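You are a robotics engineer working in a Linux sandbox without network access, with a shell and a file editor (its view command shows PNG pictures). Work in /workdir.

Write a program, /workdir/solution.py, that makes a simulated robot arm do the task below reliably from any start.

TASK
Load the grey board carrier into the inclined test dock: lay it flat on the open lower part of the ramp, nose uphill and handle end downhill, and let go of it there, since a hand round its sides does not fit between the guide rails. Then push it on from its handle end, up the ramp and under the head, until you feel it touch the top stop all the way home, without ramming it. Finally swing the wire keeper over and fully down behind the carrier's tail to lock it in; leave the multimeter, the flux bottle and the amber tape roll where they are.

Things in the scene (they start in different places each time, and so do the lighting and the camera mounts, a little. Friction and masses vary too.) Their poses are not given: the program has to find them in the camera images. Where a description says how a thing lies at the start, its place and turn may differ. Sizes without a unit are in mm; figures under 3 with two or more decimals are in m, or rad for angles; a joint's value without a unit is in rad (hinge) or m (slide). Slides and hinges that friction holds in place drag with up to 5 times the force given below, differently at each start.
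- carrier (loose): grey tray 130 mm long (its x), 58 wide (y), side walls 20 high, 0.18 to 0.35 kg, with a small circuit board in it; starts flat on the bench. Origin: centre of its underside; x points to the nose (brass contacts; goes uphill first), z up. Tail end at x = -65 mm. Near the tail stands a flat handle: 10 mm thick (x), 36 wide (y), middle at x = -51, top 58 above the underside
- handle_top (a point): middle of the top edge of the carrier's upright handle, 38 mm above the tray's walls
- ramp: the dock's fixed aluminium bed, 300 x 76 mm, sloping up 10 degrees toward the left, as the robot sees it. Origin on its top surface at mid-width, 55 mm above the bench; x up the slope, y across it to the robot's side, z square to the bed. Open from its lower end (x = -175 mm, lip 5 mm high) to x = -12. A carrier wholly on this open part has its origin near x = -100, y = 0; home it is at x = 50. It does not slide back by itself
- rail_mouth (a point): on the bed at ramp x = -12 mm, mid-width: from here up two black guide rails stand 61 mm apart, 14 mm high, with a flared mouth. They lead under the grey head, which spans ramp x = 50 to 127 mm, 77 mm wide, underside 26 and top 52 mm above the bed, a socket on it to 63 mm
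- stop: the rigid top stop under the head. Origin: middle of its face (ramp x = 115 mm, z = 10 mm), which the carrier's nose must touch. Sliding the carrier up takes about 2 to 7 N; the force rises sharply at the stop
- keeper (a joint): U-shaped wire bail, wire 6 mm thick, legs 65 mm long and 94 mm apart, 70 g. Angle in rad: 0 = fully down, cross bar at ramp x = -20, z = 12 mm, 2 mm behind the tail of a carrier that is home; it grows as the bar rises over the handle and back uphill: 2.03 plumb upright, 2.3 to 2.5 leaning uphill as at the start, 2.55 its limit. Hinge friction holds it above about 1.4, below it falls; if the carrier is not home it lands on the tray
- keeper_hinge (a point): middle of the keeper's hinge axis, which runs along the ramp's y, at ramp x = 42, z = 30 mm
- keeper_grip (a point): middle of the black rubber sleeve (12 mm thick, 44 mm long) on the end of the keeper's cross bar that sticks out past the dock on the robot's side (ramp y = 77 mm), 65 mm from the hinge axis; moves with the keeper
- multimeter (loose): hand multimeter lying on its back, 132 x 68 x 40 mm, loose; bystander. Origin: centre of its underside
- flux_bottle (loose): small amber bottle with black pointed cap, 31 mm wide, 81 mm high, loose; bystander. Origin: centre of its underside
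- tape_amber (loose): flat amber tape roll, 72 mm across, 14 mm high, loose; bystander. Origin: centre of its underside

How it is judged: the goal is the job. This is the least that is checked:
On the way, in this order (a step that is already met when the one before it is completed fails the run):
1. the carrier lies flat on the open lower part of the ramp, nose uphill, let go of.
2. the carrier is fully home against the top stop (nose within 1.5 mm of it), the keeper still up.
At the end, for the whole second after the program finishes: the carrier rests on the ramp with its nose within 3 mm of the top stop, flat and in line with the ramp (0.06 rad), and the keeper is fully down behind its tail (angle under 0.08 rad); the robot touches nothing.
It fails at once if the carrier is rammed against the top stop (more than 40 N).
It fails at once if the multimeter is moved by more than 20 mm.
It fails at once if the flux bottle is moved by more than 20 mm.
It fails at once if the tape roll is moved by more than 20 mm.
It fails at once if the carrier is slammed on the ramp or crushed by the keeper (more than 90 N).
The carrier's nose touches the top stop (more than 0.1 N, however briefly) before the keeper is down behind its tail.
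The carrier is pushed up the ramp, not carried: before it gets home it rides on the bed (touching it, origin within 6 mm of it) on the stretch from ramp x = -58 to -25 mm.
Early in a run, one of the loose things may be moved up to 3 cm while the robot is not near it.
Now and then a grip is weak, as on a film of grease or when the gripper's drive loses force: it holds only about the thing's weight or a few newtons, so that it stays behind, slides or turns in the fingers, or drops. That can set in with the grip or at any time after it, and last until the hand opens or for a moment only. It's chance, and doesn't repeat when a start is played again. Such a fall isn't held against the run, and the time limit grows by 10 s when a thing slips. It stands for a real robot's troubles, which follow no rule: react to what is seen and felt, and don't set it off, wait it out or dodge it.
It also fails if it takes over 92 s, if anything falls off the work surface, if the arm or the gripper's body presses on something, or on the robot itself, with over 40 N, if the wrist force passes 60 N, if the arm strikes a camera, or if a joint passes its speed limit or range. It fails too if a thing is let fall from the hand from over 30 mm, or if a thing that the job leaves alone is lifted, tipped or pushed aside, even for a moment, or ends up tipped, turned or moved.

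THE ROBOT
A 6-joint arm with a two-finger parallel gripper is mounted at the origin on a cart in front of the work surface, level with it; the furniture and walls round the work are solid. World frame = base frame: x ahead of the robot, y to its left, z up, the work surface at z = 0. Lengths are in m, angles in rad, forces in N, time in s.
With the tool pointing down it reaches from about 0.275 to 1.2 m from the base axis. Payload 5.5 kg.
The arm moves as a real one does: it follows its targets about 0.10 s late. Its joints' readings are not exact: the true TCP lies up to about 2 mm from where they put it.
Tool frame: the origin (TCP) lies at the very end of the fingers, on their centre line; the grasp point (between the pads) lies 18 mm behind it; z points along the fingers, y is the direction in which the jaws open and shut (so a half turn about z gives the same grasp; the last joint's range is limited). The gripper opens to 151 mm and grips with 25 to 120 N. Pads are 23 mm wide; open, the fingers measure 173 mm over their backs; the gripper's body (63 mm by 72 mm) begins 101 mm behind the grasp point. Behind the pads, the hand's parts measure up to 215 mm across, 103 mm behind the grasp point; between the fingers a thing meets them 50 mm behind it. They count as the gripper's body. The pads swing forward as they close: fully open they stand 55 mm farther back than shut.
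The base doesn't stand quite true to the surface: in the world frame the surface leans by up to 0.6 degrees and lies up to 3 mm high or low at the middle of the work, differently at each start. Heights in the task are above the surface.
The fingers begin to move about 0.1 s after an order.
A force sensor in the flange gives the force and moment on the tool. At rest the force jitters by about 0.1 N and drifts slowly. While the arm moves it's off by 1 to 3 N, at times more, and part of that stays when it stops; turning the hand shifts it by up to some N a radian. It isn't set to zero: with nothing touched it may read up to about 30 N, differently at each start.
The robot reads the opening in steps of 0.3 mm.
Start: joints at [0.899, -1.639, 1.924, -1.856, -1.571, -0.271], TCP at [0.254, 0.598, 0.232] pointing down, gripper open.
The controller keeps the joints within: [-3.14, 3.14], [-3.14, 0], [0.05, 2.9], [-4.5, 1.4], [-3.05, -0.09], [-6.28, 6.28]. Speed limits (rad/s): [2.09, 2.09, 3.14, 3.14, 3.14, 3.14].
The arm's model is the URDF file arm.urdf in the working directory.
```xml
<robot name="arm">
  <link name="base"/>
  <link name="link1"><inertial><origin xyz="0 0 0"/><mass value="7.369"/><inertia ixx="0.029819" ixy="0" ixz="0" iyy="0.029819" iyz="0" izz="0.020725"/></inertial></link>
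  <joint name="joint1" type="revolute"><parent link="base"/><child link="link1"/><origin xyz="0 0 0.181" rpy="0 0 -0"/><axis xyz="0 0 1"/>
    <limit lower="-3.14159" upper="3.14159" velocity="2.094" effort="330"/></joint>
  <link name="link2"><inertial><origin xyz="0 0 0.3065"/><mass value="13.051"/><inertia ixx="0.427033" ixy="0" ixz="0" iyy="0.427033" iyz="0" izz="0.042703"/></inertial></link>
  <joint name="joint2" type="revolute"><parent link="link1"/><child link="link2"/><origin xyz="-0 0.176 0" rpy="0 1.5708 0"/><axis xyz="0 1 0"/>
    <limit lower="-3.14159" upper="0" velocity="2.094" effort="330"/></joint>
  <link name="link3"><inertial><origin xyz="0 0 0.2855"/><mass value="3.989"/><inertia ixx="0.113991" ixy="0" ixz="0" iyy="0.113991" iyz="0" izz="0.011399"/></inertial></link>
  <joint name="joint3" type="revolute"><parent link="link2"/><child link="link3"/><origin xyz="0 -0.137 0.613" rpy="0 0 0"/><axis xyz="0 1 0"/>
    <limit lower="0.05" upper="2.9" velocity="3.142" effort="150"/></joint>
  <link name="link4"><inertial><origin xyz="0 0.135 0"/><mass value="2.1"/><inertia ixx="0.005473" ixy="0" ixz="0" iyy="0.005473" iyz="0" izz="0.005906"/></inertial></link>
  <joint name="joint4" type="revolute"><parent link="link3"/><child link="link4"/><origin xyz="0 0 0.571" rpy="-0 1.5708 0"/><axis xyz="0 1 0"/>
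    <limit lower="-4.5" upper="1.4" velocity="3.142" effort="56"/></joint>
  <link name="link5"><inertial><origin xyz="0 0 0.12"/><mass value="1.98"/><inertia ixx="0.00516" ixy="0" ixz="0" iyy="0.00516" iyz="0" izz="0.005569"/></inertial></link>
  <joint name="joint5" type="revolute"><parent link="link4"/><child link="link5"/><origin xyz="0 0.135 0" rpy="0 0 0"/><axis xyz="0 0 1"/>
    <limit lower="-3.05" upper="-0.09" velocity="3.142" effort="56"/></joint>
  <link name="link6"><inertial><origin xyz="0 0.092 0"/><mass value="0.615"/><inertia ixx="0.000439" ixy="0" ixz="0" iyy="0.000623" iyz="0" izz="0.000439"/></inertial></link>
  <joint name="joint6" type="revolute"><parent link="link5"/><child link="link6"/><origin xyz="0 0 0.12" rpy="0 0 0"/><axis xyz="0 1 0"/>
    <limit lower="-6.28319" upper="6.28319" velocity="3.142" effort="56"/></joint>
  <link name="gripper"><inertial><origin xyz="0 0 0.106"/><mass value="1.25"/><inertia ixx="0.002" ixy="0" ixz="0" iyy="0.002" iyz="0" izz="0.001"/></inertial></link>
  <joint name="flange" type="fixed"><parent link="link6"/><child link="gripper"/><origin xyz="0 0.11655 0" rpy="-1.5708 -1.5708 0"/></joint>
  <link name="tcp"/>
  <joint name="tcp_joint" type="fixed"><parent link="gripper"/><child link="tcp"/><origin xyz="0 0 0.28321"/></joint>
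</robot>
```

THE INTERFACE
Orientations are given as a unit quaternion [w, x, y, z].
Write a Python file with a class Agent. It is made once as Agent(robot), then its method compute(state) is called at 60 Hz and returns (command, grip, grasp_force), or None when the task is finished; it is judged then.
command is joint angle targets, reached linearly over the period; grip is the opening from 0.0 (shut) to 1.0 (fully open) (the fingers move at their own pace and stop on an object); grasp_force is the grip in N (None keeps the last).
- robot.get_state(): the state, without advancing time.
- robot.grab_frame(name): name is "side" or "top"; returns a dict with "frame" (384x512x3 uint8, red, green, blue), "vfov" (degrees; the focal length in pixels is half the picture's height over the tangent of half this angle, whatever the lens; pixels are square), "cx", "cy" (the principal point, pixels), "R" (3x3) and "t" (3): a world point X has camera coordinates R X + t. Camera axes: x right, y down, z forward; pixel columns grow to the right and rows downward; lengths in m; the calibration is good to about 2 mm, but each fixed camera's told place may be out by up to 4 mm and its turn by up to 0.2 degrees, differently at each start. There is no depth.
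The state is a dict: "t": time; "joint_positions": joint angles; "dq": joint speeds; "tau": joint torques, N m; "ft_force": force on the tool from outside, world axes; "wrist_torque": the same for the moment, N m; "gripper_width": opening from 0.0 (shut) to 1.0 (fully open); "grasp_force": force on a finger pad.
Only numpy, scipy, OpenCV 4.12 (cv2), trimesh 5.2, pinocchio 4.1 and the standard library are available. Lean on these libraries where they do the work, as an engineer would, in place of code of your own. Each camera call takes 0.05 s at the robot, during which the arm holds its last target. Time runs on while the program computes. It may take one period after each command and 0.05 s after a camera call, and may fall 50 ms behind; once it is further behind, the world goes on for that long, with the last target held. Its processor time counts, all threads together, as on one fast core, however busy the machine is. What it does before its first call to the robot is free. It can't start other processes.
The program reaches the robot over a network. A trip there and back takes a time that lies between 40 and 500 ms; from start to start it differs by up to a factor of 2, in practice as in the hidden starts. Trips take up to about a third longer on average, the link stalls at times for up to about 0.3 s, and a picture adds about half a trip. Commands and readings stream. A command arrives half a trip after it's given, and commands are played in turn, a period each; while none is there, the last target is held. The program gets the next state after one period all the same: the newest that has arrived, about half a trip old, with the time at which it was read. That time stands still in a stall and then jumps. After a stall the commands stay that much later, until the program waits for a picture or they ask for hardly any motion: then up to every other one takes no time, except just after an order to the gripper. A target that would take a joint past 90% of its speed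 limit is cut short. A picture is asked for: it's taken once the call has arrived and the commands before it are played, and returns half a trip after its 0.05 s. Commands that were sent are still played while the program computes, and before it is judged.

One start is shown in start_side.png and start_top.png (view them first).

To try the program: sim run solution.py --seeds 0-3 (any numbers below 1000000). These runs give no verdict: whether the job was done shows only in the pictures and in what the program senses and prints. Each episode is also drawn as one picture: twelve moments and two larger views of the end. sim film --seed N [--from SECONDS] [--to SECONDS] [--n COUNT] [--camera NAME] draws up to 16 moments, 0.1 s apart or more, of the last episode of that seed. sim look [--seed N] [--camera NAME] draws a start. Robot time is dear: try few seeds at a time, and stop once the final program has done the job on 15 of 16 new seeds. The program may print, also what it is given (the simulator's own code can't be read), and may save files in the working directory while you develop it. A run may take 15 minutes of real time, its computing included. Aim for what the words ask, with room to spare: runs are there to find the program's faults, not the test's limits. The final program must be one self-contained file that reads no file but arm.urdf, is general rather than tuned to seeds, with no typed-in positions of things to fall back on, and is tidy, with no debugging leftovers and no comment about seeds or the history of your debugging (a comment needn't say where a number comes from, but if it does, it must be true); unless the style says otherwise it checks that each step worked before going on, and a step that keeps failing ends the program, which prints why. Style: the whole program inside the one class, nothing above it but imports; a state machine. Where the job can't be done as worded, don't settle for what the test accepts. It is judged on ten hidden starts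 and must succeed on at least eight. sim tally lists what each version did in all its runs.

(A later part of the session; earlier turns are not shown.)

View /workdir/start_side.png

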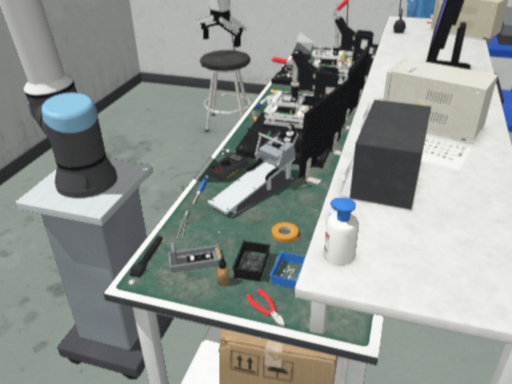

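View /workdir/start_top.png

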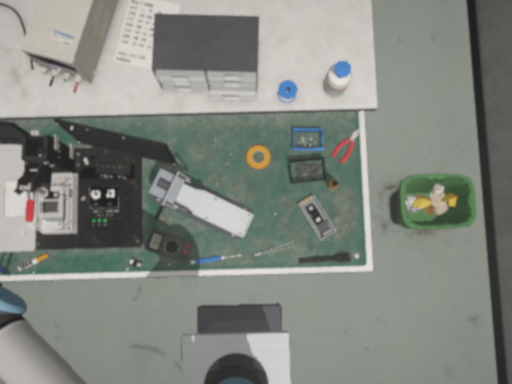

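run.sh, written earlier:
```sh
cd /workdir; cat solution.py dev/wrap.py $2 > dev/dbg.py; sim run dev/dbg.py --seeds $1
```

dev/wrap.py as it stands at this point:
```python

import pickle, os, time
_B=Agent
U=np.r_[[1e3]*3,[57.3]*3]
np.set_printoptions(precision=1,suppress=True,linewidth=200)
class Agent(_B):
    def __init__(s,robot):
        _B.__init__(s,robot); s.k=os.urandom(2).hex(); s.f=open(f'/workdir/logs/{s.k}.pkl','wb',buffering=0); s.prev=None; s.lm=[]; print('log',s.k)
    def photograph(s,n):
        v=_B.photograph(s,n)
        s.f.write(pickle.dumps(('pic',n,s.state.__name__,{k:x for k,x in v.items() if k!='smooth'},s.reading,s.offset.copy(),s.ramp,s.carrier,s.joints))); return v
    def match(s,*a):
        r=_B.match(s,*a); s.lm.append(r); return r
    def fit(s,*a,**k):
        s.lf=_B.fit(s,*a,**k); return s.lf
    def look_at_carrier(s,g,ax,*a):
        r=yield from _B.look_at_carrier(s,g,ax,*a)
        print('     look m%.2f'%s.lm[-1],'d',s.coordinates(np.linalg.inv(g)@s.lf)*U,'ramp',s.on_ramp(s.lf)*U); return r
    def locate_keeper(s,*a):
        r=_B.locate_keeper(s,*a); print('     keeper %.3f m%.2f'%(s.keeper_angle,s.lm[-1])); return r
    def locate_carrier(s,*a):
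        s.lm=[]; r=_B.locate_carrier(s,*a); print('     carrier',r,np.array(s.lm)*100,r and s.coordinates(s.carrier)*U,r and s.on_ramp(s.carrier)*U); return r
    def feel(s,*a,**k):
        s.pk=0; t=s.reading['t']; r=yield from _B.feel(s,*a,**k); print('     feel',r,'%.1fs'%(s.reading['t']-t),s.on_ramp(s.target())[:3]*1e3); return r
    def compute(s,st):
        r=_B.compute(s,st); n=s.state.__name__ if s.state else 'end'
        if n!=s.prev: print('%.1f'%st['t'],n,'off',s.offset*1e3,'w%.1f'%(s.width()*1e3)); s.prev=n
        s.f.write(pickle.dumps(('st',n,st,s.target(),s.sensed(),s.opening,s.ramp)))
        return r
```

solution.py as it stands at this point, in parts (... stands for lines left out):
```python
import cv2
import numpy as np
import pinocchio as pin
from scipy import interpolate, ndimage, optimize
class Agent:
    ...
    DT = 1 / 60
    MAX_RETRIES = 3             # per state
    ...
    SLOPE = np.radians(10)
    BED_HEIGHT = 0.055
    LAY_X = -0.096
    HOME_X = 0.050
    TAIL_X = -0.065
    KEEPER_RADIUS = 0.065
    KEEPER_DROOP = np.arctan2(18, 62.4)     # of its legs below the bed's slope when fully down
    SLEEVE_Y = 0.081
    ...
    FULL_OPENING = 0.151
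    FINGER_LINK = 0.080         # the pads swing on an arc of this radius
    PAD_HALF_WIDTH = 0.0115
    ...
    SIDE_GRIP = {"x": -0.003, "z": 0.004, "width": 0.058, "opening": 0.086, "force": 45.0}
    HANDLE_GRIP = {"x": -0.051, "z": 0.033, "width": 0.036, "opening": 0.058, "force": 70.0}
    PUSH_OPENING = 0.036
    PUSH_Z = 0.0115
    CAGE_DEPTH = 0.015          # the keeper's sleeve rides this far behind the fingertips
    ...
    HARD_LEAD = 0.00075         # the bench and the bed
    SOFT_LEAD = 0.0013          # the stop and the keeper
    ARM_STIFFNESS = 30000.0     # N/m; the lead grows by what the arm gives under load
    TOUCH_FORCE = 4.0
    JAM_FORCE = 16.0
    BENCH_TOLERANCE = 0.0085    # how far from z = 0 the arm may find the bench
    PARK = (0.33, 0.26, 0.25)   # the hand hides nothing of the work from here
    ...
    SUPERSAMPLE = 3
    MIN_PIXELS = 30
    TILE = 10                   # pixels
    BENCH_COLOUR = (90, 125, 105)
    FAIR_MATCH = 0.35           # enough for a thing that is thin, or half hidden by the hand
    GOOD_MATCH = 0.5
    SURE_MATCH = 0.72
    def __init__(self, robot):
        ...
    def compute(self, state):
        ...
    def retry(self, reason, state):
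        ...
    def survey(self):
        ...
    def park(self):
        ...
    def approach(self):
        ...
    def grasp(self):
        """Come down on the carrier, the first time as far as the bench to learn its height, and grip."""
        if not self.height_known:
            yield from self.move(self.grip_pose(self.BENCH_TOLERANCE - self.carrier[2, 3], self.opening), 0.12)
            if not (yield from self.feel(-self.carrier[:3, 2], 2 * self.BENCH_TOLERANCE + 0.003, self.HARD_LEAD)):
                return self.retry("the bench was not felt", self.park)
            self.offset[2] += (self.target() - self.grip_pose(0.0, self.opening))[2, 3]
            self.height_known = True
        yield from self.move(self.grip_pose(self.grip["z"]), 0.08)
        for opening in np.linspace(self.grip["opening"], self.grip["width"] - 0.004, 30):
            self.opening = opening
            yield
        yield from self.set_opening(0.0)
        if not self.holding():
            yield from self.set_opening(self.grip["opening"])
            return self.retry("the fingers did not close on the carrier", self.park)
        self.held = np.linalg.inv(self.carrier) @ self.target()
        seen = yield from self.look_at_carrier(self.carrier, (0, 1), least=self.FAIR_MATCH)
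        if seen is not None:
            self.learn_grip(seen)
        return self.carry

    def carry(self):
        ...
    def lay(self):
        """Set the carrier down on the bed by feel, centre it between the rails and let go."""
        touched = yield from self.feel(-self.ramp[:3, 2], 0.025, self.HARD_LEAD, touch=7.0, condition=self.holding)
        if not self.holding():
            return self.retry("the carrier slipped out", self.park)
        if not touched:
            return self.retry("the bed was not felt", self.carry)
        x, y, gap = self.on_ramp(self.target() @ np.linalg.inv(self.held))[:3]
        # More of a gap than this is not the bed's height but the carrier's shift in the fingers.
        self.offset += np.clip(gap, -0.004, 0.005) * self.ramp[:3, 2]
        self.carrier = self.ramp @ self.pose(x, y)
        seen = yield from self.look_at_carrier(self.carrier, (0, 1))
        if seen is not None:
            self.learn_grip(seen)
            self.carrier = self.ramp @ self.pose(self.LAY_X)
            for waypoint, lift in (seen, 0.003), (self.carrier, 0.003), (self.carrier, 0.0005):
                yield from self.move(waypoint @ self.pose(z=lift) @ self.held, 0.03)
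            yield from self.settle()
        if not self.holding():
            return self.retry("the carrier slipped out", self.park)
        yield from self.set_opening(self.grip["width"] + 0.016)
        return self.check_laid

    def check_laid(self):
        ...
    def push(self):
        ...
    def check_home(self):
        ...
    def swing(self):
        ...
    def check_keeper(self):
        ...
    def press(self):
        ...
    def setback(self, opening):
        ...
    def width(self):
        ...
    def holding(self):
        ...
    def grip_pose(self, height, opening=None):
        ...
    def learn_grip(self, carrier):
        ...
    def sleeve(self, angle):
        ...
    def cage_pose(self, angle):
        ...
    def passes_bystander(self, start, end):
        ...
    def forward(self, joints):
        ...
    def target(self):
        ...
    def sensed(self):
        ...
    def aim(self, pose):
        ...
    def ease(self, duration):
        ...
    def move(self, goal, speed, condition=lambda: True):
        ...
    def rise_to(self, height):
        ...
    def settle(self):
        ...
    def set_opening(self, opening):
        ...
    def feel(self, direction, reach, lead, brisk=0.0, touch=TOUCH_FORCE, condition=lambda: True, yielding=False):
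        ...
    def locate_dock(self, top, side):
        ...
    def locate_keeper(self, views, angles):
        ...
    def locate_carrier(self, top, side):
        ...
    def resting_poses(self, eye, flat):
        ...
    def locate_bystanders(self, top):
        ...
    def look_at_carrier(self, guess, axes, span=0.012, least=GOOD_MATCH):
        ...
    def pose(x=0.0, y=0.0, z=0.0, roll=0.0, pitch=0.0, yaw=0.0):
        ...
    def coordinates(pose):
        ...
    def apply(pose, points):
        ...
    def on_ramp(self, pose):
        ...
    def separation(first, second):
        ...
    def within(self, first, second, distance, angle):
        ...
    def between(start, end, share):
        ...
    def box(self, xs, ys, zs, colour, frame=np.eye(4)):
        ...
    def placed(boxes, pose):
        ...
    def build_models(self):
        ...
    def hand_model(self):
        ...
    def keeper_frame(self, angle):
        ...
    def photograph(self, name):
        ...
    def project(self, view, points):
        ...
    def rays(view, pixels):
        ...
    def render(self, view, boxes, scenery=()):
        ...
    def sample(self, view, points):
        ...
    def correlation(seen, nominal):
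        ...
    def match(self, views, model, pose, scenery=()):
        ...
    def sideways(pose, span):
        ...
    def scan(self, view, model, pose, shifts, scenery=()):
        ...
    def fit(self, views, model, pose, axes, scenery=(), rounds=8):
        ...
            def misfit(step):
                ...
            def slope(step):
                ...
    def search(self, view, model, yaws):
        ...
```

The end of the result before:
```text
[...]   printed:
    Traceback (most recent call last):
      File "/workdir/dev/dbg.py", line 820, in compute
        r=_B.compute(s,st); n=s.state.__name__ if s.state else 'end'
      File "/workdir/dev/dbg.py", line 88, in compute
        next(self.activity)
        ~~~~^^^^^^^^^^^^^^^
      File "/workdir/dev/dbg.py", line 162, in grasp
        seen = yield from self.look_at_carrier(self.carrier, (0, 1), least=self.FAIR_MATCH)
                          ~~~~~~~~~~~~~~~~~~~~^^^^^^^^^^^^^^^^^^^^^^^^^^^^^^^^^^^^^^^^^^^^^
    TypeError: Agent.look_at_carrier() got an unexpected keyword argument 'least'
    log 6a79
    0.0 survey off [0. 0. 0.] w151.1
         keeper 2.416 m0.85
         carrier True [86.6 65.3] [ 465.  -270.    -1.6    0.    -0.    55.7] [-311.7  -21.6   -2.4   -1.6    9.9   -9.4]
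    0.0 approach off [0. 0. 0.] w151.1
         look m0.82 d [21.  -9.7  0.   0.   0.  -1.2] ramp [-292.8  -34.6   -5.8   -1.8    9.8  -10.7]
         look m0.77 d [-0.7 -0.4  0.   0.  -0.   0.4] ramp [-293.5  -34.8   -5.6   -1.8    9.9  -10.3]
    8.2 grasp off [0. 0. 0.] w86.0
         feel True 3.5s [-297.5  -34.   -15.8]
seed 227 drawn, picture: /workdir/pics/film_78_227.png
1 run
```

```bash
cd /workdir; sed -i 's/def look_at_carrier(s,g,ax,\*a):/def look_at_carrier(s,g,ax,*a,**k):/; s/_B.look_at_carrier(s,g,ax,\*a)/_B.look_at_carrier(s,g,ax,*a,**k)/' dev/wrap.py; python - <<'E'
s=open('solution.py').read()
a='''        if seen is not None:
            self.learn_grip(seen)
        return self.carry'''
assert a in s
s=s.replace(a,'''        # Closing fingers shift the carrier only sideways.
        if seen is not None and abs(self.carrier[:3, 0] @ (seen - self.carrier)[:3, 3]) < 0.004:
            self.learn_grip(seen)
        return self.carry''')
open('solution.py','w').write(s)
E
for s in 106 216 227; do sh dev/run.sh $s > /tmp/r$s.txt; cat /tmp/r$s.txt; done
```

```text
seed 106: ran (57.25 s, 5.18 s of it while the program computed)
  peaks (forces smoothed over 0.04 s; joint_speed as a share of its limit): {'wrist_N': 20.31, 'joint_speed': 0.7}
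  printed:
    log 1e8b
    0.0 survey off [0. 0. 0.] w151.1
         keeper 2.295 m0.80
         carrier True [84.1 49. ] [ 498.6 -284.7    1.6    0.     0.   -21.2] [-301.   -83.3    3.2  -10.8    0.1  -89.3]
    0.0 approach off [0. 0. 0.] w151.1
         look m0.86 d [27.   1.4  0.   0.  -0.   0.2] ramp [-299.2 -110.3    2.8  -10.8    0.2  -89.1]
         look m0.86 d [-0.2  0.1  0.   0.  -0.   0.1] ramp [-299.2 -110.2    2.8  -10.8    0.2  -89. ]
    9.5 grasp off [0. 0. 0.] w86.0
         feel True 5.3s [-302.4 -107.3  -13.3]
         look m0.90 d [ 0.2 -1.4  0.   0.  -0.   0. ] ramp [-300.6 -110.6    3.1  -10.8    0.2  -89.1]
    17.2 carry off [ 0.5  1.2 -3.9] w56.5
    19.8 lay off [ 0.5  1.2 -3.9] w56.5
         feel True 5.1s [-99.2   0.1   3.7]
         look m0.86 d [3.1 4.8 0.  0.  0.  0. ] ramp [-92.9   4.8   0.    0.    0.    0. ]
    26.3 check_laid off [ 4.3 -1.3  1. ] w73.5
         look m0.84 d [-0.3  0.1  0.   0.   0.  -0.1] ramp [-96.3   0.1   0.    0.    0.   -0.1]
    27.4 push off [ 4.3 -1.3  1. ] w74.0
         feel True 9.1s [-24.7   0.1   9.4]
    39.1 check_home off [ 4.3 -1.3  1. ] w36.1
         look m0.88 d [ 2.1 -0.1 -0.   0.   0.   0. ] ramp [52.1 -0.1 -0.   0.   0.   0. ]
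    39.6 swing off [4.9 0.4 1.4] w36.1
    47.7 check_keeper off [4.9 0.4 1.4] w46.0
         keeper 0.052 m0.91
    48.8 press off [4.9 0.4 1.4] w46.0
         feel True 3.4s [-22.4  81.   16.3]
    54.2 check_keeper off [4.9 0.4 1.4] w0.0
         keeper 0.027 m0.91
    Done at 55.3 s: the carrier is home and the keeper is down.
    55.3 end off [4.9 0.4 1.4] w0.0
seed 106 drawn, picture: /workdir/pics/film_79_106.png
1 run
seed 216: ran (54.32 s, 4.53 s of it while the program computed)
  peaks (forces smoothed over 0.04 s; joint_speed as a share of its limit): {'wrist_N': 18.44, 'joint_speed': 0.69}
  printed:
    log e75a
    0.0 survey off [0. 0. 0.] w151.1
         keeper 2.356 m0.80
         carrier True [88.4 72.2] [ 504.5 -307.3    6.4    0.    -0.     9.7] [-433.   -70.    19.8   -8.     4.2  -62.4]
    0.0 approach off [0. 0. 0.] w151.1
         look m0.82 d [ -4.1 -15.1   0.    0.   -0.    0.3] ramp [-448.1  -73.5   22.2   -8.     4.2  -62.1]
         look m0.81 d [ 0.5  0.3  0.   0.   0.  -0.5] ramp [-447.6  -73.8   22.2   -8.     4.2  -62.6]
    8.6 grasp off [0. 0. 0.] w86.0
         feel True 2.7s [-452.   -70.9    6.5]
         look m0.93 d [0.1 5.5 0.  0.  0.  0. ] ramp [-443.2  -71.1   21.5   -8.     4.2  -62.1]
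    13.7 carry off [ 0.9 -5.1 -3.6] w56.5
    18.2 lay off [ 0.9 -5.1 -3.6] w56.5
         feel True 5.0s [-99.1  -0.3   2.6]
         look m0.85 d [-4.8 -2.7  0.   0.   0.   0. ] ramp [-100.8   -2.7    0.     0.     0.     0. ]
    24.4 check_laid off [-1.7 -6.   0.4] w73.0
         look m0.85 d [-0.4  1.   0.   0.   0.  -0. ] ramp [-96.4   1.    0.    0.    0.   -0. ]
    25.4 push off [-1.7 -6.   0.4] w74.0
         feel True 8.5s [-24.    1.    9.4]
    36.5 check_home off [-1.7 -6.   0.4] w36.1
         look m0.89 d [2.5 0.2 0.  0.  0.  0. ] ramp [52.5  0.2  0.   0.   0.   0. ]
    37.0 swing off [-0.9 -3.6  0.8] w36.1
    44.9 check_keeper off [-0.9 -3.6  0.8] w46.0
         keeper 0.586 m0.85
    46.0 press off [-0.9 -3.6  0.8] w46.0
         feel True 3.8s [-22.4  81.   18. ]
    51.6 check_keeper off [-0.9 -3.6  0.8] w-0.0
         keeper 0.049 m0.84
    Done at 52.5 s: the carrier is home and the keeper is down.
    52.5 end off [-0.9 -3.6  0.8] w-0.0
seed 216 drawn, picture: /workdir/pics/film_80_216.png
1 run
seed 227: ran (59.09 s, 6.72 s of it while the program computed)
  peaks (forces smoothed over 0.04 s; joint_speed as a share of its limit): {'wrist_N': 17.35, 'joint_speed': 0.71}
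  printed:
    log 5696
    0.0 survey off [0. 0. 0.] w151.1
         keeper 2.418 m0.85
         carrier True [86.4 65.3] [ 465.  -269.9   -1.5    0.    -0.    55.7] [-311.7  -21.6   -2.4   -1.6    9.9   -9.5]
    0.0 approach off [0. 0. 0.] w151.1
         look m0.82 d [21.1 -9.6  0.   0.   0.  -1.3] ramp [-292.7  -34.5   -5.7   -1.9    9.8  -10.7]
         look m0.78 d [-0.7 -0.4  0.   0.  -0.   0.6] ramp [-293.4  -34.8   -5.6   -1.8    9.9  -10.2]
    10.4 grasp off [0. 0. 0.] w86.0
         feel True 3.4s [-297.5  -33.9  -15.8]
         look m0.40 d [-1.1  4.3  0.   0.   0.   0. ] ramp [-293.   -30.1   -5.7   -1.9    9.8  -10.7]
    16.3 carry off [ 3.3 -2.4  1.8] w56.5
    20.1 lay off [ 3.3 -2.4  1.8] w56.5
         feel True 6.6s [-97.9  -0.3  -1.8]
         look m0.68 d [-0.4  0.7 -0.   0.   0.   0. ] ramp [-96.4   0.7  -0.    0.    0.    0. ]
    27.8 check_laid off [ 4.3 -1.9  1.5] w73.0
         look m0.81 d [ 0.4  0.4 -0.   0.   0.  -0.4] ramp [-95.6   0.4  -0.    0.    0.   -0.4]
    28.8 push off [ 4.3 -1.9  1.5] w74.0
         feel True 9.7s [-22.1   0.4   9.4]
    41.1 check_home off [ 4.3 -1.9  1.5] w36.1
         look m0.88 d [-0.1  0.4  0.   0.   0.   0. ] ramp [49.9  0.4  0.   0.   0.   0. ]
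    41.5 swing off [6.1 2.1 2.2] w36.1
    49.6 check_keeper off [6.1 2.1 2.2] w46.0
         keeper 0.525 m0.95
    50.8 press off [6.1 2.1 2.2] w46.0
         feel True 3.7s [-22.4  81.   18.1]
    56.3 check_keeper off [6.1 2.1 2.2] w0.0
         keeper -0.002 m0.92
    Done at 57.3 s: the carrier is home and the keeper is down.
    57.3 end off [6.1 2.1 2.2] w0.0
seed 227 drawn, picture: /workdir/pics/film_81_227.png
1 run
```

```bash
cd /workdir; python -m py_compile solution.py && md5sum solution.py; awk 'length>120' solution.py; sim run solution.py --seeds 300-307
```

```text
130f26a8b51f7fac9ef277c5a67c5213  solution.py
seed 300: ran (62.79 s, 8.24 s of it while the program computed)
  peaks (forces smoothed over 0.04 s; joint_speed as a share of its limit): {'wrist_N': 21.19, 'joint_speed': 0.73}
  printed:
    Done at 60.8 s: the carrier is home and the keeper is down.
seed 301: ran (61.93 s, 7.75 s of it while the program computed)
  peaks (forces smoothed over 0.04 s; joint_speed as a share of its limit): {'wrist_N': 21.67, 'joint_speed': 0.71}
  printed:
    19.2 s, 'carry': the carrier slipped out; going to 'approach'.
    Done at 60.1 s: the carrier is home and the keeper is down.
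seed 302: ran (61.68 s, 5.97 s of it while the program computed)
  peaks (forces smoothed over 0.04 s; joint_speed as a share of its limit): {'wrist_N': 20.76, 'joint_speed': 0.71}
  printed:
    17.5 s, 'carry': the carrier slipped out; going to 'approach'.
    Done at 59.9 s: the carrier is home and the keeper is down.
seed 303: ran (64.38 s, 8.78 s of it while the program computed)
  peaks (forces smoothed over 0.04 s; joint_speed as a share of its limit): {'wrist_N': 21.42, 'joint_speed': 0.69}
  printed:
    Done at 62.4 s: the carrier is home and the keeper is down.
seed 304: ran (58.03 s, 5.55 s of it while the program computed)
  peaks (forces smoothed over 0.04 s; joint_speed as a share of its limit): {'wrist_N': 19.35, 'joint_speed': 0.69}
  printed:
    Done at 56.0 s: the carrier is home and the keeper is down.
seed 305: ran (57.38 s, 4.67 s of it while the program computed)
  peaks (forces smoothed over 0.04 s; joint_speed as a share of its limit): {'wrist_N': 23.84, 'joint_speed': 0.71}
  printed:
    Done at 55.5 s: the carrier is home and the keeper is down.
seed 306: ran (60.11 s, 9.93 s of it while the program computed)
  peaks (forces smoothed over 0.04 s; joint_speed as a share of its limit): {'wrist_N': 18.13, 'joint_speed': 0.69}
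  printed:
    Done at 58.4 s: the carrier is home and the keeper is down.
seed 307: ran (54.3 s, 4.43 s of it while the program computed)
  peaks (forces smoothed over 0.04 s; joint_speed as a share of its limit): {'wrist_N': 23.5, 'joint_speed': 0.72}
  printed:
    Done at 52.6 s: the carrier is home and the keeper is down.
seed 300 drawn, picture: /workdir/pics/film_89_300.png
seed 301 drawn, picture: /workdir/pics/film_89_301.png
seed 302 drawn, picture: /workdir/pics/film_89_302.png
seed 303 drawn, picture: /workdir/pics/film_89_303.png
seed 304 drawn, picture: /workdir/pics/film_89_304.png
seed 305 drawn, picture: /workdir/pics/film_89_305.png
seed 306 drawn, picture: /workdir/pics/film_89_306.png
seed 307 drawn, picture: /workdir/pics/film_89_307.png
8 run
```

```bash
cd /workdir; sim run solution.py --seeds 308-315
```

```text
seed 308: ran (59.42 s, 4.94 s of it while the program computed)
  peaks (forces smoothed over 0.04 s; joint_speed as a share of its limit): {'wrist_N': 20.96, 'joint_speed': 0.71}
  printed:
    Done at 57.5 s: the carrier is home and the keeper is down.
seed 309: ran (57.63 s, 6.48 s of it while the program computed)
  peaks (forces smoothed over 0.04 s; joint_speed as a share of its limit): {'wrist_N': 17.82, 'joint_speed': 0.71}
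  printed:
    Done at 55.8 s: the carrier is home and the keeper is down.
seed 310: ran (68.39 s, 10.12 s of it while the program computed)
  peaks (forces smoothed over 0.04 s; joint_speed as a share of its limit): {'wrist_N': 18.44, 'joint_speed': 0.73}
  printed:
    10.7 s, 'approach': the carrier is not where it was seen; going to 'park'.
    Done at 66.5 s: the carrier is home and the keeper is down.
seed 311: ran (54.28 s, 5.95 s of it while the program computed)
  peaks (forces smoothed over 0.04 s; joint_speed as a share of its limit): {'wrist_N': 16.85, 'joint_speed': 0.71}
  printed:
    Done at 52.5 s: the carrier is home and the keeper is down.
seed 312: ran (53.09 s, 3.77 s of it while the program computed)
  peaks (forces smoothed over 0.04 s; joint_speed as a share of its limit): {'wrist_N': 19.12, 'joint_speed': 0.73}
  printed:
    Done at 51.2 s: the carrier is home and the keeper is down.
seed 313: ran (60.1 s, 5.53 s of it while the program computed)
  peaks (forces smoothed over 0.04 s; joint_speed as a share of its limit): {'wrist_N': 19.8, 'joint_speed': 0.7}
  printed:
    17.3 s, 'carry': the carrier slipped out; going to 'approach'.
    Done at 58.3 s: the carrier is home and the keeper is down.
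seed 314: ran (62.13 s, 6.08 s of it while the program computed)
  peaks (forces smoothed over 0.04 s; joint_speed as a share of its limit): {'wrist_N': 18.99, 'joint_speed': 0.68}
  printed:
    Done at 60.2 s: the carrier is home and the keeper is down.
seed 315: ran (56.26 s, 4.38 s of it while the program computed)
  peaks (forces smoothed over 0.04 s; joint_speed as a share of its limit): {'wrist_N': 20.36, 'joint_speed': 0.73}
  printed:
    Done at 54.3 s: the carrier is home and the keeper is down.
seed 308 drawn, picture: /workdir/pics/film_97_308.png
seed 309 drawn, picture: /workdir/pics/film_97_309.png
seed 310 drawn, picture: /workdir/pics/film_97_310.png
seed 311 drawn, picture: /workdir/pics/film_97_311.png
seed 312 drawn, picture: /workdir/pics/film_97_312.png
seed 313 drawn, picture: /workdir/pics/film_97_313.png
seed 314 drawn, picture: /workdir/pics/film_97_314.png
seed 315 drawn, picture: /workdir/pics/film_97_315.png
8 run
```

```bash
cd /workdir; python - <<'E'
import cv2,numpy as np
f=lambda s:cv2.imread(f'pics/film_{89 if s<308 else 97}_{s}.png')
g=lambda im:(255*(im/255.)**.65).astype(np.uint8)
ends=[];bys=[]
for s in range(300,316):
    im=f(s); e=g(cv2.resize(im[820:960,830:1000],None,fx=2.8,fy=2.8,interpolation=cv2.INTER_CUBIC)); cv2.putText(e,str(s),(5,25),0,.8,(0,255,255),2); ends.append(e)
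    b=g(cv2.resize(np.hstack([im[85:185,125:205],im[535:635,1025:1105]]),None,fx=3,fy=3,interpolation=cv2.INTER_CUBIC)); cv2.putText(b,str(s),(5,25),0,.8,(0,255,255),2); bys.append(b)
for n,L in(('a',ends),('b',bys)): cv2.imwrite(f'/tmp/{n}.png',np.vstack([np.hstack(L[i:i+4]) for i in range(0,16,4)]))
E
md5sum solution.py; sim tally | tail -25; grep -nE "seed|debug|TODO|open\(" solution.py; head -8 solution.py
```

View /tmp/a.png

View /tmp/b.png

```text
130f26a8b51f7fac9ef277c5a67c5213  solution.py
versions 1-8: 29 runs
version 9, dev/dbg.py: 1 runs, on seeds 11; peak wrist force 21 N, highest fall 16 mm, largest shift of a thing to be left alone 0 mm
version 10, dev/dbg.py: 1 runs, on seeds 14; peak wrist force 62 N, highest fall 35 mm, largest shift of a thing to be left alone 0 mm
version 11, dev/dbg.py: 1 runs, on seeds 14; peak wrist force 20 N, highest fall 28 mm, largest shift of a thing to be left alone 0 mm
version 12, dev/dbg.py: 1 runs, on seeds 11; peak wrist force 21 N, highest fall 16 mm, largest shift of a thing to be left alone 0 mm
version 13, dev/dbg.py: 1 runs, on seeds 15; peak wrist force 21 N, highest fall 8 mm, largest shift of a thing to be left alone 0 mm
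version 14, dev/dbg.py: 1 runs, on seeds 16; peak wrist force 25 N, highest fall 0 mm, largest shift of a thing to be left alone 0 mm
version 15, solution.py: 8 runs, on seeds 100-107; peak wrist force 21 N, highest fall 0 mm, largest shift of a thing to be left alone 0 mm
version 16, dev/dbg.py: 2 runs, on seeds 104,106; peak wrist force 19 N, highest fall 0 mm, largest shift of a thing to be left alone 0 mm
version 17, dev/capture.py: 30 runs, on seeds 200-229; peak wrist force 0 N, highest fall 0 mm, largest shift of a thing to be left alone 0 mm
version 18, dev/dbg.py: 3 runs, on seeds 106,216,227; peak wrist force 20 N, highest fall 0 mm, largest shift of a thing to be left alone 0 mm
version 19, dev/dbg.py: 3 runs, on seeds 106,216,227; peak wrist force 20 N, highest fall 0 mm, largest shift of a thing to be left alone 0 mm
version 20, solution.py as it stands: 16 runs, on seeds 300-315; peak wrist force 24 N, highest fall 0 mm, largest shift of a thing to be left alone 0 mm
import cv2
import numpy as np
import pinocchio as pin
from scipy import interpolate, ndimage, optimize


class Agent:
    """Lays the carrier on the dock's ramp, pushes it home and swings the keeper down behind it.
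```

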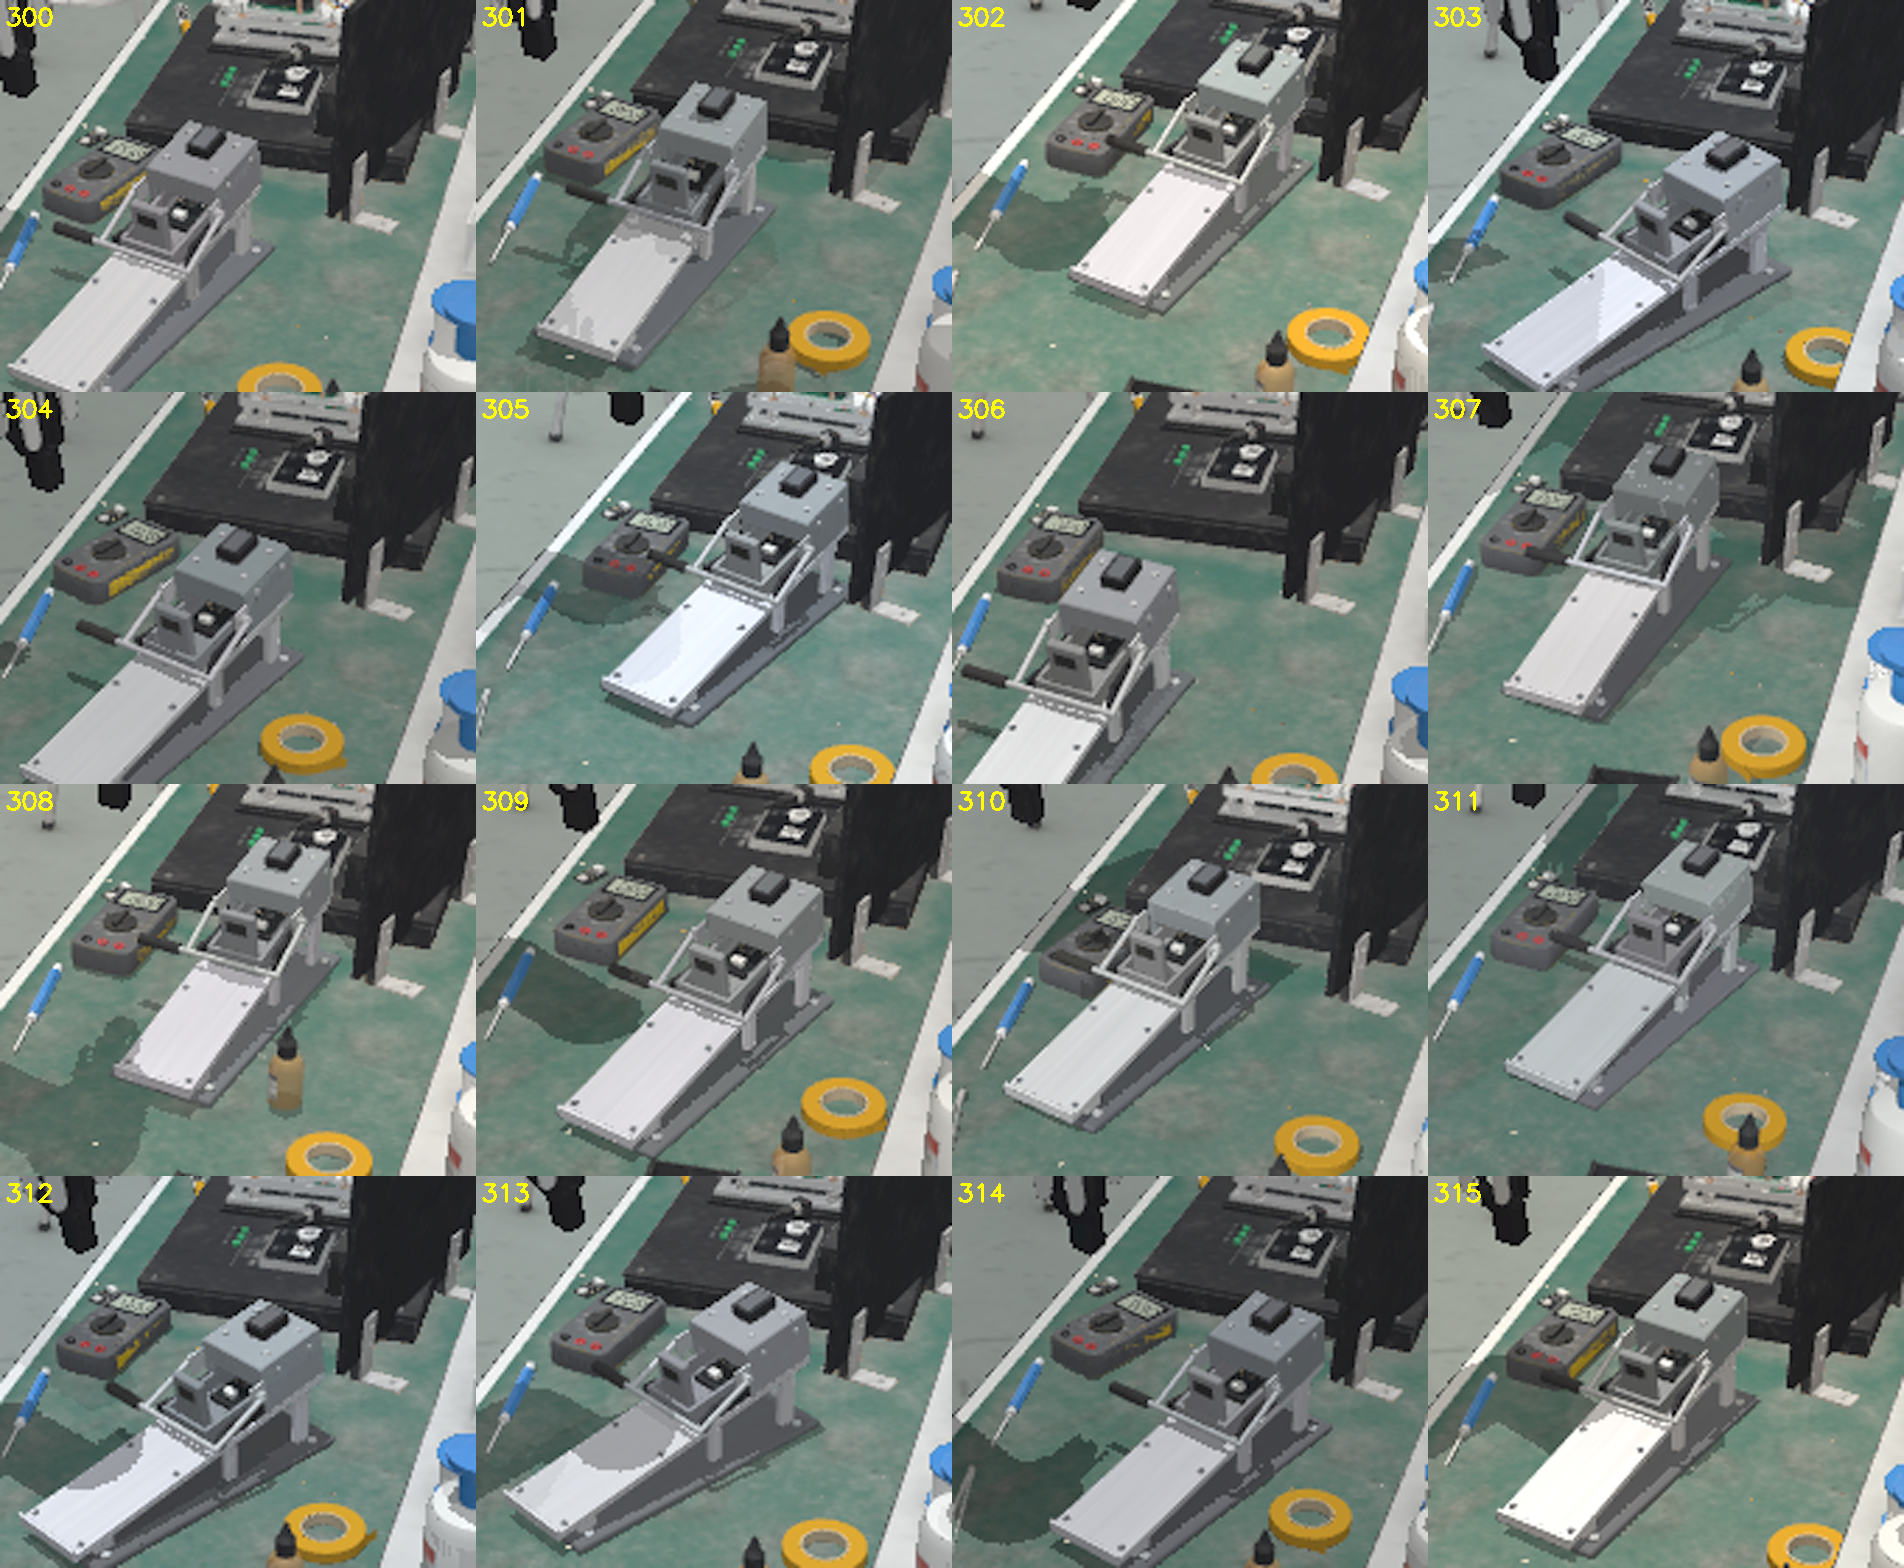

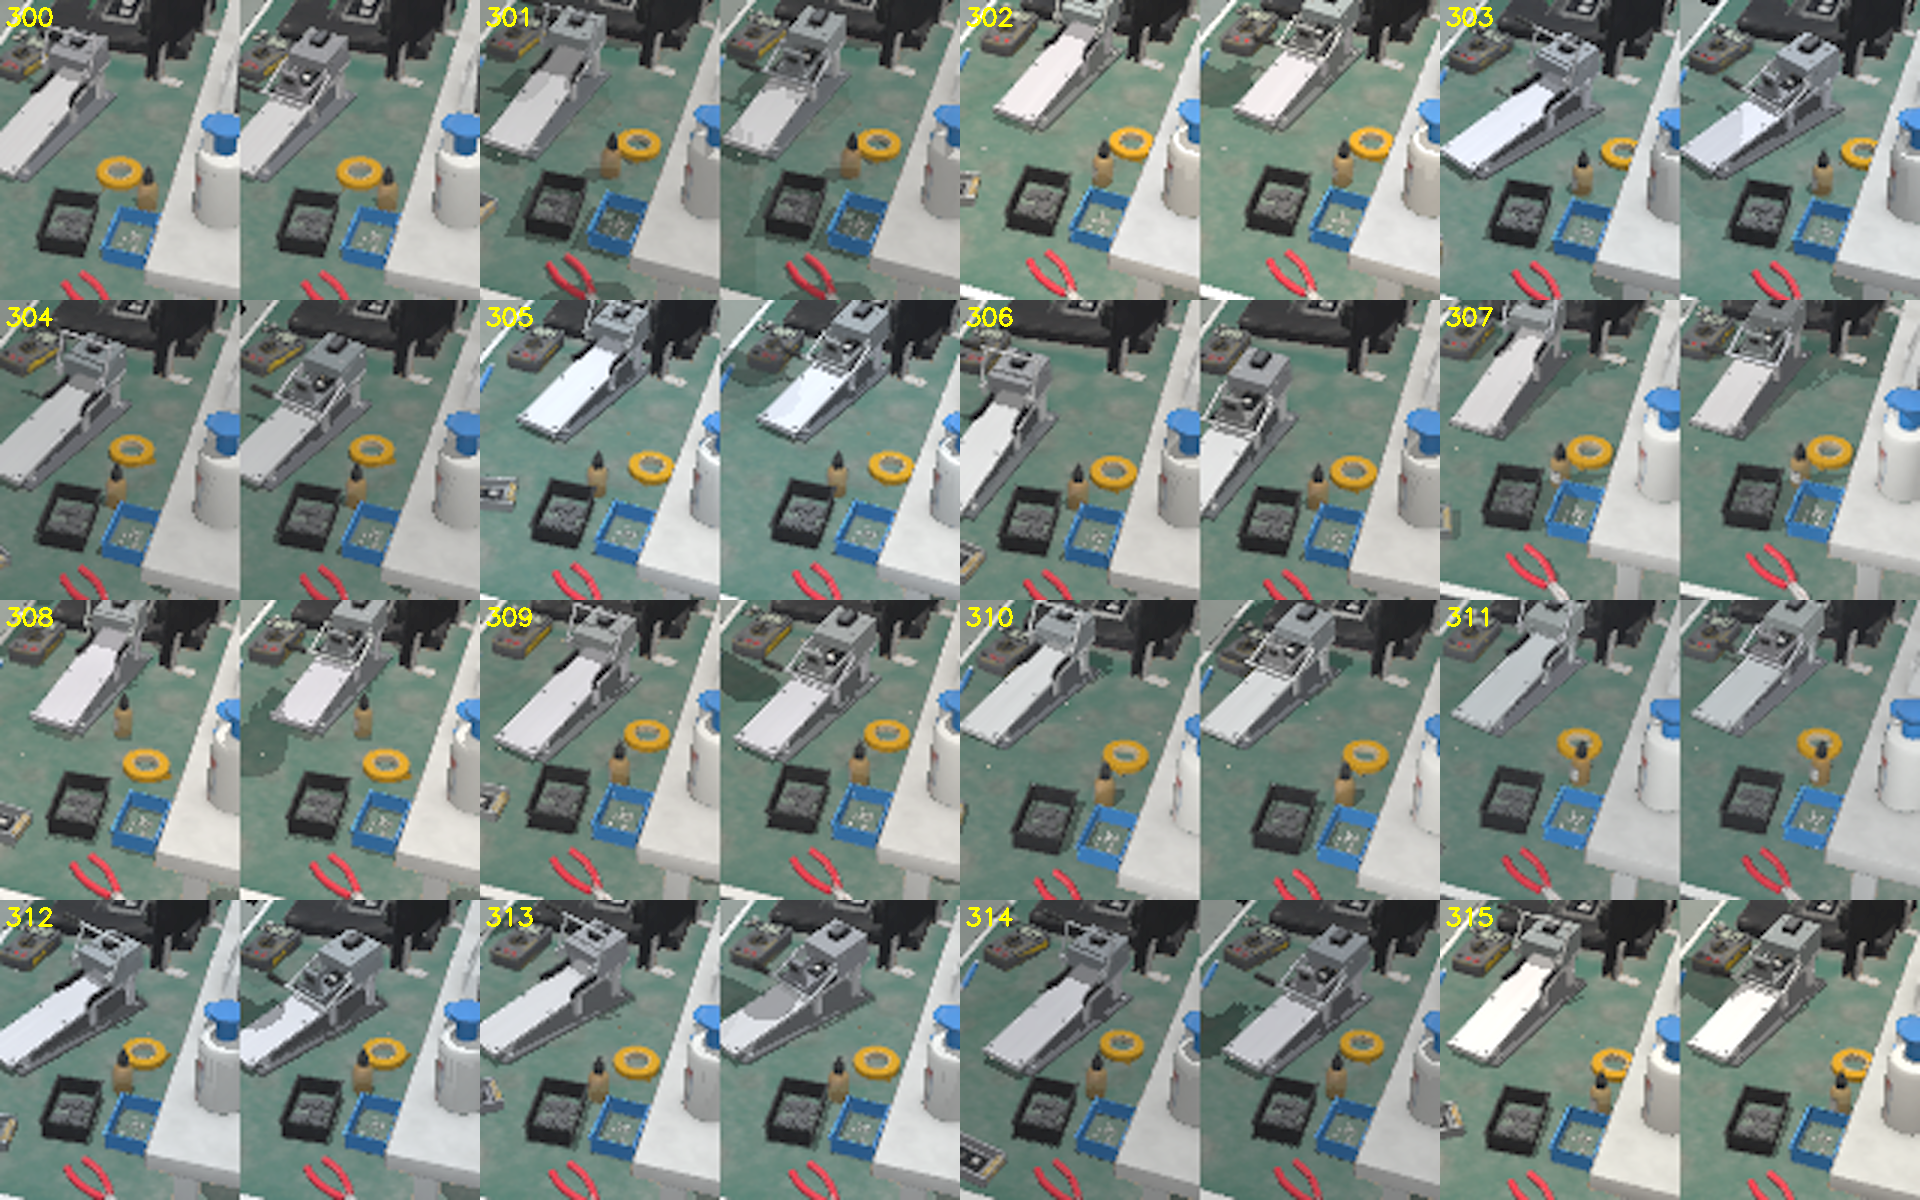

